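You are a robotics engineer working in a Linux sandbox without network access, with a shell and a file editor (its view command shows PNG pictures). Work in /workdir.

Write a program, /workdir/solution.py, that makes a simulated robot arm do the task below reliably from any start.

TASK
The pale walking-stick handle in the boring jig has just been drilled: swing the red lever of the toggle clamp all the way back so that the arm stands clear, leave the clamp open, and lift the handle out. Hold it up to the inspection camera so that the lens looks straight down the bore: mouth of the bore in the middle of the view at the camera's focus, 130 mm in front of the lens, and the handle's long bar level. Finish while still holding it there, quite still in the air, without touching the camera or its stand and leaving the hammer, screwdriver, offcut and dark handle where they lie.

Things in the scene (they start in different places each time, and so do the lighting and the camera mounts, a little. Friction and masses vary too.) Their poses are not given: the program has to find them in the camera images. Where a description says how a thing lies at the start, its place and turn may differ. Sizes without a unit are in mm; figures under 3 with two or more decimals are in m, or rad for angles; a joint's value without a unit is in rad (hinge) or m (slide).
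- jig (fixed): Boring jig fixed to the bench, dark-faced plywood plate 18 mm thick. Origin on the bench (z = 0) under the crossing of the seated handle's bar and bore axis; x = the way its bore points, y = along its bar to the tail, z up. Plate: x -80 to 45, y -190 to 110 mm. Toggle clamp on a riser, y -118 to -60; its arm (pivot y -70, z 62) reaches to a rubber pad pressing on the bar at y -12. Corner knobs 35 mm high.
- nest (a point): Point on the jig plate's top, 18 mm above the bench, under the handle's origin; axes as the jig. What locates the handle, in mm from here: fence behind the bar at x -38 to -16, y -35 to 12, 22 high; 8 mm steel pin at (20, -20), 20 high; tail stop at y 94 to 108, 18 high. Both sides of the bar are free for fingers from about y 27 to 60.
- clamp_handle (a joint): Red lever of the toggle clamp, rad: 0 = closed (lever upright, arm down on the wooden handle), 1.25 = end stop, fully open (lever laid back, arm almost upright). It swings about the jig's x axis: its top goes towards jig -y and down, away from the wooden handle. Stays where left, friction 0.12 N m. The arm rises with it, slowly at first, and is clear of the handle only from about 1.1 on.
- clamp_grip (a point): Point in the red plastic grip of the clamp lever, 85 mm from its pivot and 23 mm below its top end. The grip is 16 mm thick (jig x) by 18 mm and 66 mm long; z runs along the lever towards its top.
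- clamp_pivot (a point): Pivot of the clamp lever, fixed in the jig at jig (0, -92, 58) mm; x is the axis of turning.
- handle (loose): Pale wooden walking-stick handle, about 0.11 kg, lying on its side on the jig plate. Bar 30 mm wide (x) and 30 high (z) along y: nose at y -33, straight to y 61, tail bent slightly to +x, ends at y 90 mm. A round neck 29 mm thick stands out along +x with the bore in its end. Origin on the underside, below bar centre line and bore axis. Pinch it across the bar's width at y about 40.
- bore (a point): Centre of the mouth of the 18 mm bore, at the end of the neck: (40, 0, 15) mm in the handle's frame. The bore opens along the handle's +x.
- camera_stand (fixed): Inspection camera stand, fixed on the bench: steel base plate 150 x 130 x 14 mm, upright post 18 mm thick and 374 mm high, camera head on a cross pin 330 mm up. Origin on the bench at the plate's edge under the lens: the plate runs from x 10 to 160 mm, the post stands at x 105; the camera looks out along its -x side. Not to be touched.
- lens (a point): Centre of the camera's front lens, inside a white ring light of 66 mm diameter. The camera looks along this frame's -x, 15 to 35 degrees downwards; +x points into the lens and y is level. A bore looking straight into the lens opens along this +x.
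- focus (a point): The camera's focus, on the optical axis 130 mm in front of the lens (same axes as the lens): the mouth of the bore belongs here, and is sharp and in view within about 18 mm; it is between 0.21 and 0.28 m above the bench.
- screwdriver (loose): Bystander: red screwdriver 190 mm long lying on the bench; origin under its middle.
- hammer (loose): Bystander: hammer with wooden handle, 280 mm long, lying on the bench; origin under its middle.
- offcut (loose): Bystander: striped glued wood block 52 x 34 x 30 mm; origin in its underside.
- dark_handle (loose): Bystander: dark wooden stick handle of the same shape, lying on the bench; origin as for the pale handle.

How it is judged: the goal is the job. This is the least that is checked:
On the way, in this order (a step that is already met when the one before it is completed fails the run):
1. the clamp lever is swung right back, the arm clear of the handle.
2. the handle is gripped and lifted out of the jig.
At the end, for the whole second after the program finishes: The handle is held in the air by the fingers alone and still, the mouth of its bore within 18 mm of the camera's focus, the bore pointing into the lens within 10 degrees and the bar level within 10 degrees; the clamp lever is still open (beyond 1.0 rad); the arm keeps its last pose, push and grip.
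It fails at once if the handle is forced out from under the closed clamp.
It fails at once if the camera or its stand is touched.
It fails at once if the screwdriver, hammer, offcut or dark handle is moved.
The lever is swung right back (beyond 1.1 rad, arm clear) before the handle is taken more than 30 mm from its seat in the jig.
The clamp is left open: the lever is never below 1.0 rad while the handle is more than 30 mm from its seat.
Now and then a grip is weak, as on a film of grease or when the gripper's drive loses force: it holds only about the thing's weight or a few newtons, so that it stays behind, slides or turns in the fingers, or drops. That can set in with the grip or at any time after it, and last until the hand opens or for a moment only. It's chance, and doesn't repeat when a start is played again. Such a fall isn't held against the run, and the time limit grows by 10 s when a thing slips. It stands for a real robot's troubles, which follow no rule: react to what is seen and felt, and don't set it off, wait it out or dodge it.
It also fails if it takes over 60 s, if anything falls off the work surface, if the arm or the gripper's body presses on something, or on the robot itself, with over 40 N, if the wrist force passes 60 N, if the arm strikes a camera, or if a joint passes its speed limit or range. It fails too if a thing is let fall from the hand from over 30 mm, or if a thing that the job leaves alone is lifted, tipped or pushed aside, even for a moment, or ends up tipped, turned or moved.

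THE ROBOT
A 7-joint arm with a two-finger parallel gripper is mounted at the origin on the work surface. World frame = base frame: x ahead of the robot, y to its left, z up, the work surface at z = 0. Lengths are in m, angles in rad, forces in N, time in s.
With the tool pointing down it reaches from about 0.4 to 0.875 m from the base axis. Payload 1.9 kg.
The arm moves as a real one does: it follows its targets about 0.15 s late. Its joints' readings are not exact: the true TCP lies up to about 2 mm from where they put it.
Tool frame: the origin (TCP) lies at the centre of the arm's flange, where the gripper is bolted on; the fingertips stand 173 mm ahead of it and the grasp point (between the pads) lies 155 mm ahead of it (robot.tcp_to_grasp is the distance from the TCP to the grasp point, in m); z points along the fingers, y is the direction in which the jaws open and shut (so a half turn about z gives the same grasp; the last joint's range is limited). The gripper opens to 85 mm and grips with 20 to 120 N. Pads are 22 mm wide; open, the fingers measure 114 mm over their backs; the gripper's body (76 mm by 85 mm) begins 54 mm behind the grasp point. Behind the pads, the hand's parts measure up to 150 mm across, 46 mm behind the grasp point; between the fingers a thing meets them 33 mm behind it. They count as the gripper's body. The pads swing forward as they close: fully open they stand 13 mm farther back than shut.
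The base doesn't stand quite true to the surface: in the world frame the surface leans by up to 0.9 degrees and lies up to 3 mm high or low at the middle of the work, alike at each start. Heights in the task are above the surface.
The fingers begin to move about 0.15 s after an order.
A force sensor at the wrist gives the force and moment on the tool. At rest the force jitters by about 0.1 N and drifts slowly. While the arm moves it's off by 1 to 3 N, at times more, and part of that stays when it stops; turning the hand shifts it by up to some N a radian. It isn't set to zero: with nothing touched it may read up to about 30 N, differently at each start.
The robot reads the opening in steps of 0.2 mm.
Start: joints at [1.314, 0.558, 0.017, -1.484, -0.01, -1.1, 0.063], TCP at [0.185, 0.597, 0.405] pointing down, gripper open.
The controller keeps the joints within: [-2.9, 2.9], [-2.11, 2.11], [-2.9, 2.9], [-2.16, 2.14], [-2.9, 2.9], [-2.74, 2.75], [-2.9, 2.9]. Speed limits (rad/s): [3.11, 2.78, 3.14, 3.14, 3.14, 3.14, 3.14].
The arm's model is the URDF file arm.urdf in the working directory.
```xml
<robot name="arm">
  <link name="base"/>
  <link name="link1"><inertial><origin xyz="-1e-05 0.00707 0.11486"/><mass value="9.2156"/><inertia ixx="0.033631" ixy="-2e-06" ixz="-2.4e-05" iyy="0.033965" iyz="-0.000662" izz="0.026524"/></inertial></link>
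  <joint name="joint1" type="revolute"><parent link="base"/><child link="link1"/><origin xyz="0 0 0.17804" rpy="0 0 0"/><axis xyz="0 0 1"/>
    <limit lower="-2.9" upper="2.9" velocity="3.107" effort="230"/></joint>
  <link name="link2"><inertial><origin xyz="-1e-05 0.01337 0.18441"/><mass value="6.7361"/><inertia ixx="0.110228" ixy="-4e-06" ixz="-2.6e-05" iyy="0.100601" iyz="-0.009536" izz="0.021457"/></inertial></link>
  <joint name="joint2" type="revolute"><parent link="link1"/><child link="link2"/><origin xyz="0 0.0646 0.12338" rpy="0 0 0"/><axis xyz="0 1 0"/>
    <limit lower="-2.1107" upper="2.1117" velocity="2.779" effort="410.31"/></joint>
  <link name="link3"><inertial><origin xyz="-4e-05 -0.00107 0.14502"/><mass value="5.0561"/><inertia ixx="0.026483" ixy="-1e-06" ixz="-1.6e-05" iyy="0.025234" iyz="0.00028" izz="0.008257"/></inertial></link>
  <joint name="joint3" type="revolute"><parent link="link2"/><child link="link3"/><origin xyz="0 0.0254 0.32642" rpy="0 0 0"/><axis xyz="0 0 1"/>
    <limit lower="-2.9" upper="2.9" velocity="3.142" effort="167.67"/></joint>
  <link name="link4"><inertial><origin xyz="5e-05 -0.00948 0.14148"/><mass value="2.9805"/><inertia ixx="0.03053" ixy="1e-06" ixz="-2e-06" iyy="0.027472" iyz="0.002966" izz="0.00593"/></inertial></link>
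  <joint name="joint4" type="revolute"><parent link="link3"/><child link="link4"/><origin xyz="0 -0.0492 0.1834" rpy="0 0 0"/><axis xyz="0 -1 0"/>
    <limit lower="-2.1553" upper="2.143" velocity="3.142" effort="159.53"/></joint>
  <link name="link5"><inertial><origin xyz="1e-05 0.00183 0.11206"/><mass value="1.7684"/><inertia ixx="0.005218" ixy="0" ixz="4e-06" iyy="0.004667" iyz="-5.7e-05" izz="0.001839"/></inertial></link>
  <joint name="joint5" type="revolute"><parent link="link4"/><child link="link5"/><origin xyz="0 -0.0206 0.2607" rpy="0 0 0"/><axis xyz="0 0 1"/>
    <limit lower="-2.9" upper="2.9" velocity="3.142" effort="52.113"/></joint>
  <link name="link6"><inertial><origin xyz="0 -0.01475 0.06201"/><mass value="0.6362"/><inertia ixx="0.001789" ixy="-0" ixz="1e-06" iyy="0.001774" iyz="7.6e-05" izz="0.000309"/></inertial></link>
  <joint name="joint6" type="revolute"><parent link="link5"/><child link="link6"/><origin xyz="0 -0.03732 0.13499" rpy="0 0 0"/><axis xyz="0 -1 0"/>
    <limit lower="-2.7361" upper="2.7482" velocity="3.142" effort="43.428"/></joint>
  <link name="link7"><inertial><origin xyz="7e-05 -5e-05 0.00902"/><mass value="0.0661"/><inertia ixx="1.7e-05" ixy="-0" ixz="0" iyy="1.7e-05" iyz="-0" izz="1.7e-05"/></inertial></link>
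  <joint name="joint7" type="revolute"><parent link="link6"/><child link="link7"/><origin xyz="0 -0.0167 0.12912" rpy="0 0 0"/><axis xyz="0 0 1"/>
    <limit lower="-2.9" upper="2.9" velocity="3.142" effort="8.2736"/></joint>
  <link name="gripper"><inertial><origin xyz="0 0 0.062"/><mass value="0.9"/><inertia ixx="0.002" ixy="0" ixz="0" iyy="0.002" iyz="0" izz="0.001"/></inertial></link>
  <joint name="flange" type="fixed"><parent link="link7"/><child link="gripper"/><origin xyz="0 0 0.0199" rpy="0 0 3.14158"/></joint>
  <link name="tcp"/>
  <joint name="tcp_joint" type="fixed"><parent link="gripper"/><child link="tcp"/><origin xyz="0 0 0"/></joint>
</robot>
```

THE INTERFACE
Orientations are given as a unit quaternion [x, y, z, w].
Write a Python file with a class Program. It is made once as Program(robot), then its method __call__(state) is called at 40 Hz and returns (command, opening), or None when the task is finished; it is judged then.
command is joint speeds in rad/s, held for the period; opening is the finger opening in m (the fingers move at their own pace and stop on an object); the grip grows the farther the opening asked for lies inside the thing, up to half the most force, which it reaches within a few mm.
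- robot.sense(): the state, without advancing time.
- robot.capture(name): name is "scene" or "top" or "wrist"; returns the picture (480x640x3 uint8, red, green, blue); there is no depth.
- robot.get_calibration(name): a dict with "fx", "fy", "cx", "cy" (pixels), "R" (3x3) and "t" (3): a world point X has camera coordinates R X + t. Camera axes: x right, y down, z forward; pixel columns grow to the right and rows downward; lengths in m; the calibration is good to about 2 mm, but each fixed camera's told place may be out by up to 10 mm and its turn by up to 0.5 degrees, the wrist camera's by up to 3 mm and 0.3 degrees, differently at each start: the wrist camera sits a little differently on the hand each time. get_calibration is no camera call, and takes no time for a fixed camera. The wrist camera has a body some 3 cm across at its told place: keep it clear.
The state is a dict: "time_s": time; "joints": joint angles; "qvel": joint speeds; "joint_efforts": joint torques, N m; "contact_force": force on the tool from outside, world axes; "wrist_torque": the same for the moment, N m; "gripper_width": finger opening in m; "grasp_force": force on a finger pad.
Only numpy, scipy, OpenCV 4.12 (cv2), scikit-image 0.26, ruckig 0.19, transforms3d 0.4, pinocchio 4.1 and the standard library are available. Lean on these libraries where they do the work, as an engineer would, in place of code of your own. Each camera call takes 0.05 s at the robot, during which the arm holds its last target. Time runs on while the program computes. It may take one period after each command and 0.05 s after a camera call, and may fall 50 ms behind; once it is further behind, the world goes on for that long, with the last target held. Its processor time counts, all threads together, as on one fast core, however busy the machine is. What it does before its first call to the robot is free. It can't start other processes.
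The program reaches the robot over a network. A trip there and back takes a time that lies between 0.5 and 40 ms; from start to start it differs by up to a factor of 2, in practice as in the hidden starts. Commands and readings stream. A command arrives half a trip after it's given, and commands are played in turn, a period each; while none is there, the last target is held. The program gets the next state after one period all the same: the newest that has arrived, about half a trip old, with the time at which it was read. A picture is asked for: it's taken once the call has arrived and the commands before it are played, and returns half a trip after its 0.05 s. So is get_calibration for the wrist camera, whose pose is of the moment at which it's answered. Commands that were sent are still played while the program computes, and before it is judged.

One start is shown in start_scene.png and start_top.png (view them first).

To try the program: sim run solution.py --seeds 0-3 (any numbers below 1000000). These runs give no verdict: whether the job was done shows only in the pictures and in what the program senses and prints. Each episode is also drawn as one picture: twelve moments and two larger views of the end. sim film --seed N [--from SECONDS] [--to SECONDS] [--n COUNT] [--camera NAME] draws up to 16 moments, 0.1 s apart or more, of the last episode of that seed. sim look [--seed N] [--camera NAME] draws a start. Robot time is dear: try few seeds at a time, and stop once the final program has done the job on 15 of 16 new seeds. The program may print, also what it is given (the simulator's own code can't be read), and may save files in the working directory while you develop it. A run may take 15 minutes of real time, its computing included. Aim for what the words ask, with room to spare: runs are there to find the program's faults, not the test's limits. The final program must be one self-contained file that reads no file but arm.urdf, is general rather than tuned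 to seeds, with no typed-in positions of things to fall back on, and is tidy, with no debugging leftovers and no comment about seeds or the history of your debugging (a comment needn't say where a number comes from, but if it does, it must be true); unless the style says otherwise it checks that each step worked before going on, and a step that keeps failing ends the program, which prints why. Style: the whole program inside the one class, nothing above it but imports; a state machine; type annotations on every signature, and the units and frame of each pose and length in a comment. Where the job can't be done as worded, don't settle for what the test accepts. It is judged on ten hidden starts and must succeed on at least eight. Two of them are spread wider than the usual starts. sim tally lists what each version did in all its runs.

View /workdir/start_scene.png

View /workdir/start_top.png

```bash
cd /workdir; ls -la; sim --help; cat arm.urdf | head -5; nproc; python -V
```

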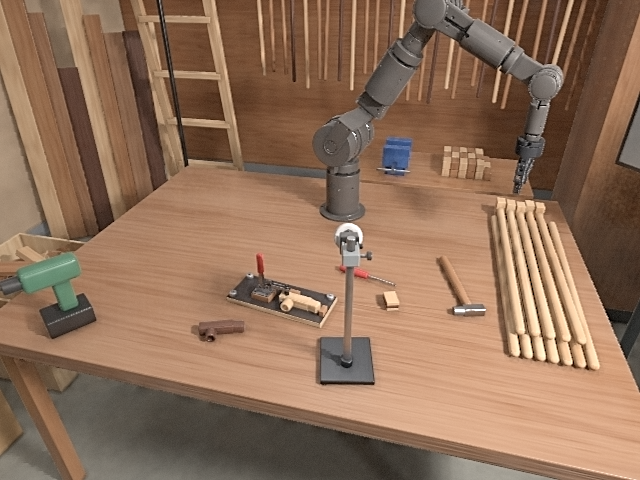

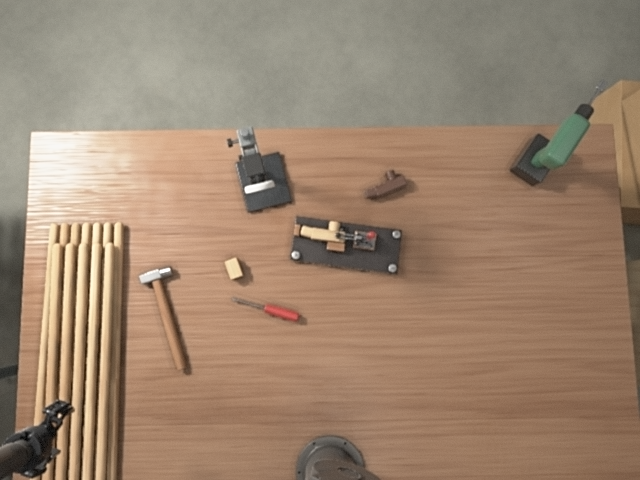

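```text
total 832
drwxr-xr-x  3 agent agent   4096 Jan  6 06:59 .
drwxr-xr-x 23 root  root    4096 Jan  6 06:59 ..
-rw-r--r--  1 agent agent   3480 Jan  1  1970 arm.urdf
drwxr-xr-x  2 agent agent   4096 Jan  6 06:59 pics
-rw-r--r--  1 agent agent 452708 Jan  1  1970 start_scene.png
-rw-r--r--  1 agent agent 380121 Jan  1  1970 start_top.png
usage: sim [-h] {run,look,film,tally} ...

positional arguments:
  {run,look,film,tally}

options:
  -h, --help            show this help message and exit
<robot name="arm">
  <link name="base"/>
  <link name="link1"><inertial><origin xyz="-1e-05 0.00707 0.11486"/><mass value="9.2156"/><inertia ixx="0.033631" ixy="-2e-06" ixz="-2.4e-05" iyy="0.033965" iyz="-0.000662" izz="0.026524"/></inertial></link>
  <joint name="joint1" type="revolute"><parent link="base"/><child link="link1"/><origin xyz="0 0 0.17804" rpy="0 0 0"/><axis xyz="0 0 1"/>
    <limit lower="-2.9" upper="2.9" velocity="3.107" effort="230"/></joint>
4
Python 3.13.15
```

```bash
cd /workdir; for c in run look film tally; do sim $c --help; done; ls pics; for s in 1 2 3 4 5 6; do sim look --seed $s --camera top; done
```

```text
usage: sim run [-h] [--seeds SEEDS] [--film] program

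positional arguments:
  program

options:
  -h, --help     show this help message and exit
  --seeds SEEDS
  --film
usage: sim look [-h] [--seed SEED] [--camera CAMERA]

options:
  -h, --help       show this help message and exit
  --seed SEED
  --camera CAMERA
usage: sim film [-h] [--seed SEED] [--from START] [--to STOP] [--n N]
                [--camera CAMERA]

options:
  -h, --help       show this help message and exit
  --seed SEED
  --from START
  --to STOP
  --n N
  --camera CAMERA
usage: sim tally [-h] [program]

positional arguments:
  program

options:
  -h, --help  show this help message and exit
picture: /workdir/pics/look_1.png
picture: /workdir/pics/look_2.png
picture: /workdir/pics/look_3.png
picture: /workdir/pics/look_4.png
picture: /workdir/pics/look_5.png
picture: /workdir/pics/look_6.png
```

```bash
cd /workdir; for s in 7 8 9 10 11 12; do sim look --seed $s --camera top >/dev/null; done; python -c "
import cv2,numpy as np
im=[cv2.imread(f'pics/look_{s}.png') for s in range(1,13)]
print(im[0].shape)
cv2.imwrite('m1.png',np.vstack([np.hstack(im[i*3:i*3+3]) for i in range(2)]))
cv2.imwrite('m2.png',np.vstack([np.hstack(im[i*3:i*3+3]) for i in range(2,4)]))
"
```

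View /workdir/m1.png

View /workdir/m2.png

```text
(480, 640, 3)
```

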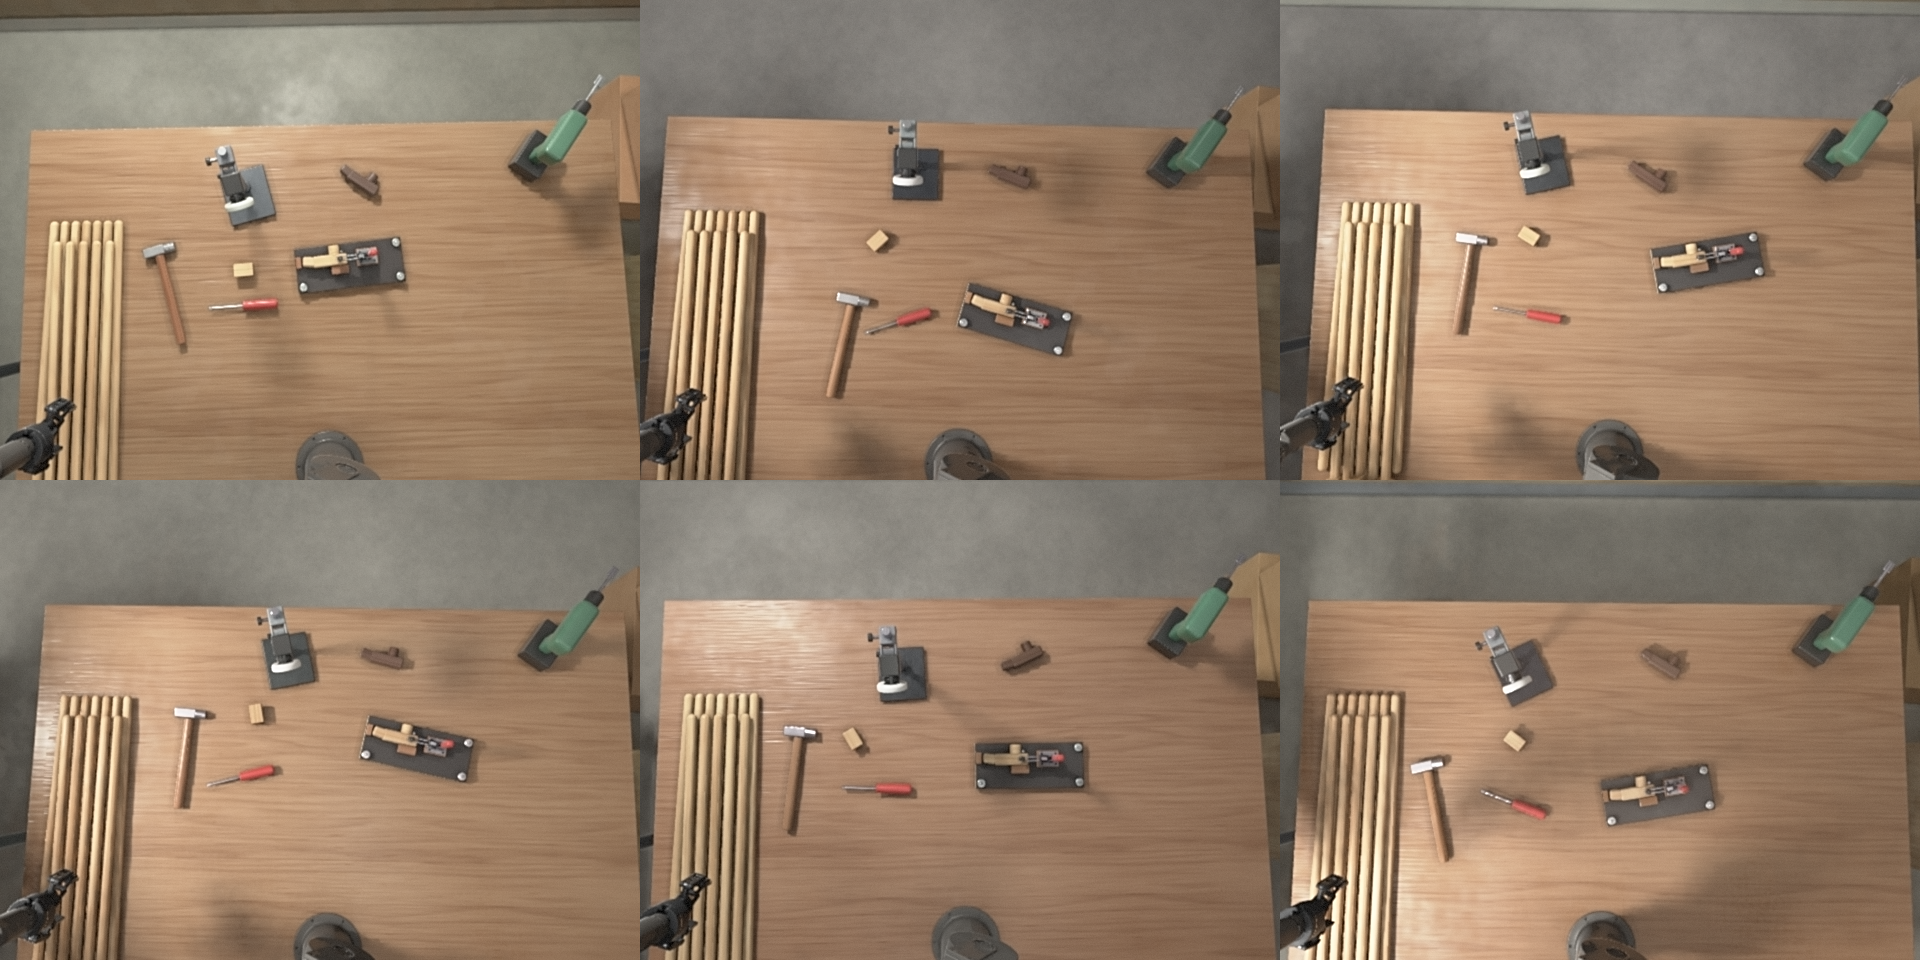

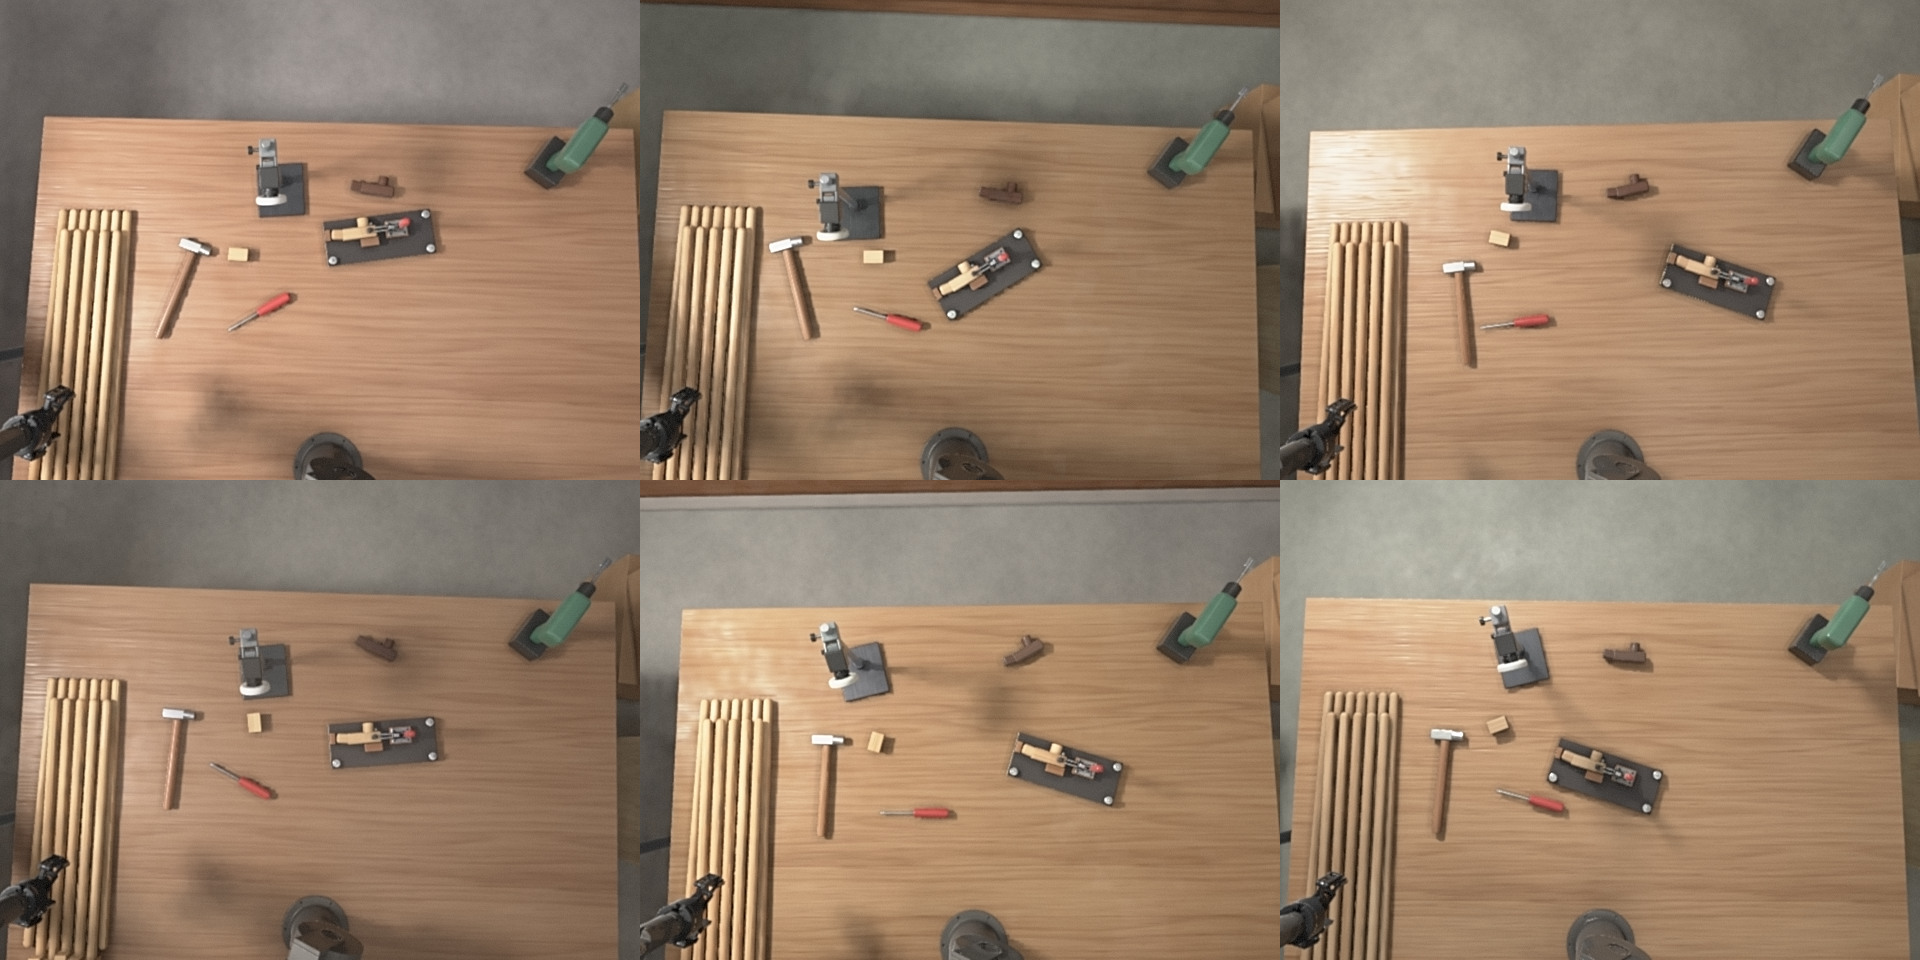

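```bash
cd /workdir; mkdir -p dev data; cat > dev/p0.py <<'E'
import numpy as np, cv2, pickle, pinocchio as pin
class Program:
    def __init__(s, robot):
        s.r=robot
    def __call__(s, st):
        np.set_printoptions(precision=4,suppress=True)
        print(st, dir(s.r), s.r.tcp_to_grasp)
        d={'st':st}
        for n in ['top','scene','wrist']:
            im=s.r.capture(n); c=s.r.get_calibration(n); d[n]=(im,c)
            print(n,c, -np.array(c['R']).T@np.array(c['t']))
            cv2.imwrite(f'data/p0_{n}.png',im[...,::-1])
        m=pin.buildModelFromUrdf('arm.urdf'); da=m.createData()
        pin.framesForwardKinematics(m,da,np.array(st['joints']))
        T=da.oMf[m.getFrameId('tcp')].homogeneous
        print(T)
        C=np.eye(4);C[:3,:3]=c['R'];C[:3,3]=c['t']
        print(np.linalg.inv(T)@np.linalg.inv(C))
        pickle.dump(d,open('data/p0.pkl','wb'))
        return None
E
sim run dev/p0.py --seeds 0
```

```text
seed 0: ran (1.46 s)
  peaks (forces smoothed over 0.04 s; joint_speed as a share of its limit): {'wrist_N': 0.1, 'joint_speed': 0.0}
  printed:
    {'time_s': 0.0, 'joints': array([ 1.3142,  0.5589,  0.0174, -1.4848, -0.0102, -1.0996,  0.0626]), 'qvel': array([-0.0013, -0.0007, -0.0009, -0.0008,  0.0006,  0.003 , -0.0003]), 'joint_efforts': array([ -0.3695, -77.3592,  -2.5132,  19.7702,  -0.7313,   0.003 ,
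             0.022 ]), 'contact_force': array([  4.1506,   7.8929, -13.2152]), 'wrist_torque': array([ 0.1956, -0.2509, -0.0917]), 'grasp_force': 0.0, 'gripper_width': 0.085409} ['MotionError', '__class__', '__delattr__', '__dict__', '__dir__', '__doc__', '__eq__', '__format__', '__ge__', '__getattribute__', '__getstate__', '__gt__', '__hash__', '__init__', '__init_subclass__', '__le__', '__lt__', '__module__', '__ne__', '__new__', '__reduce__', '__reduce_ex__', '__repr__', '__setattr__', '__sizeof__', '__str__', '__subclasshook__', '__weakref__', 'capture', 'get_calibration', 'sense', 'tcp_to_grasp'] 0.1547
    top {'fx': 477.0700160844111, 'fy': 477.0700160844111, 'cx': 312.5765232301612, 'cy': 240.28469947950248, 'R': array([[-0.0102, -0.9999,  0.0025],
           [-0.9961,  0.0099, -0.0878],
           [ 0.0878, -0.0034, -0.9961]]), 't': array([0.0337, 0.6115, 1.2806])} [0.497  0.032  1.3293]
    scene {'fx': 453.4027330589846, 'fy': 453.4027330589846, 'cx': 312.78832238730587, 'cy': 239.63507734442834, 'R': array([[-0.2711,  0.9625,  0.0115],
           [ 0.5314,  0.1596, -0.832 ],
           [-0.8026, -0.2194, -0.5547]]), 't': array([ 0.1115, -0.1579,  1.8177])} [1.573  0.3167 0.8756]
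    wrist {'fx': 352.4421160924368, 'fy': 352.4421160924368, 'cx': 319.0602420598222, 'cy': 237.59383953786465, 'R': array([[ 0.9552, -0.2959, -0.001 ],
           [-0.2814, -0.9094,  0.3064],
           [-0.0916, -0.2924, -0.9519]]), 't': array([0.0157, 0.5557, 0.571 ])} [0.1937 0.6769 0.3733]
    [[ 0.2953  0.9554 -0.0005  0.1845]
     [ 0.9554 -0.2953 -0.0015  0.5971]
     [-0.0016 -0.     -1.      0.4038]
     [ 0.      0.      0.      1.    ]]
    [[-0.0006 -0.9524 -0.3048  0.079 ]
     [ 1.     -0.0003 -0.0012 -0.0148]
     [ 0.001  -0.3048  0.9524  0.0304]
     [ 0.      0.      0.      1.    ]]
1 run
```

View /workdir/data/p0_wrist.png

```bash
cd /workdir; python -c "
import cv2,numpy as np
a=cv2.imread('start_scene.png')[200:400,200:420];b=cv2.imread('start_top.png')[110:310,210:430]
cv2.imwrite('m1.png',cv2.resize(np.hstack([a,b]),None,fx=4,fy=4,interpolation=cv2.INTER_CUBIC))"; ls pics
```

View /workdir/m1.png

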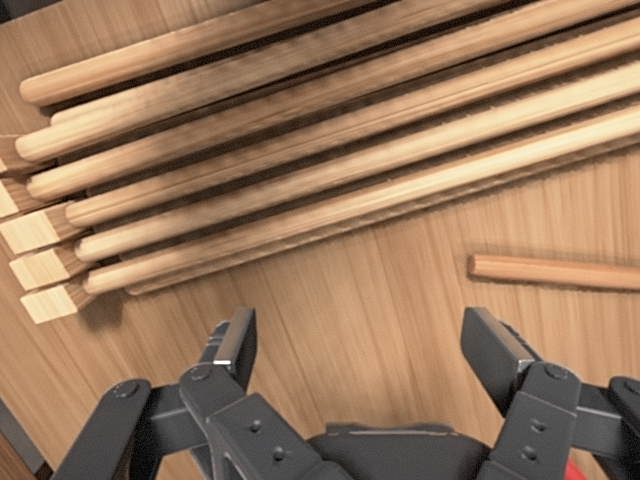

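```text
look_1.png
look_10.png
look_11.png
look_12.png
look_2.png
look_3.png
look_4.png
look_5.png
look_6.png
look_7.png
look_8.png
look_9.png
```

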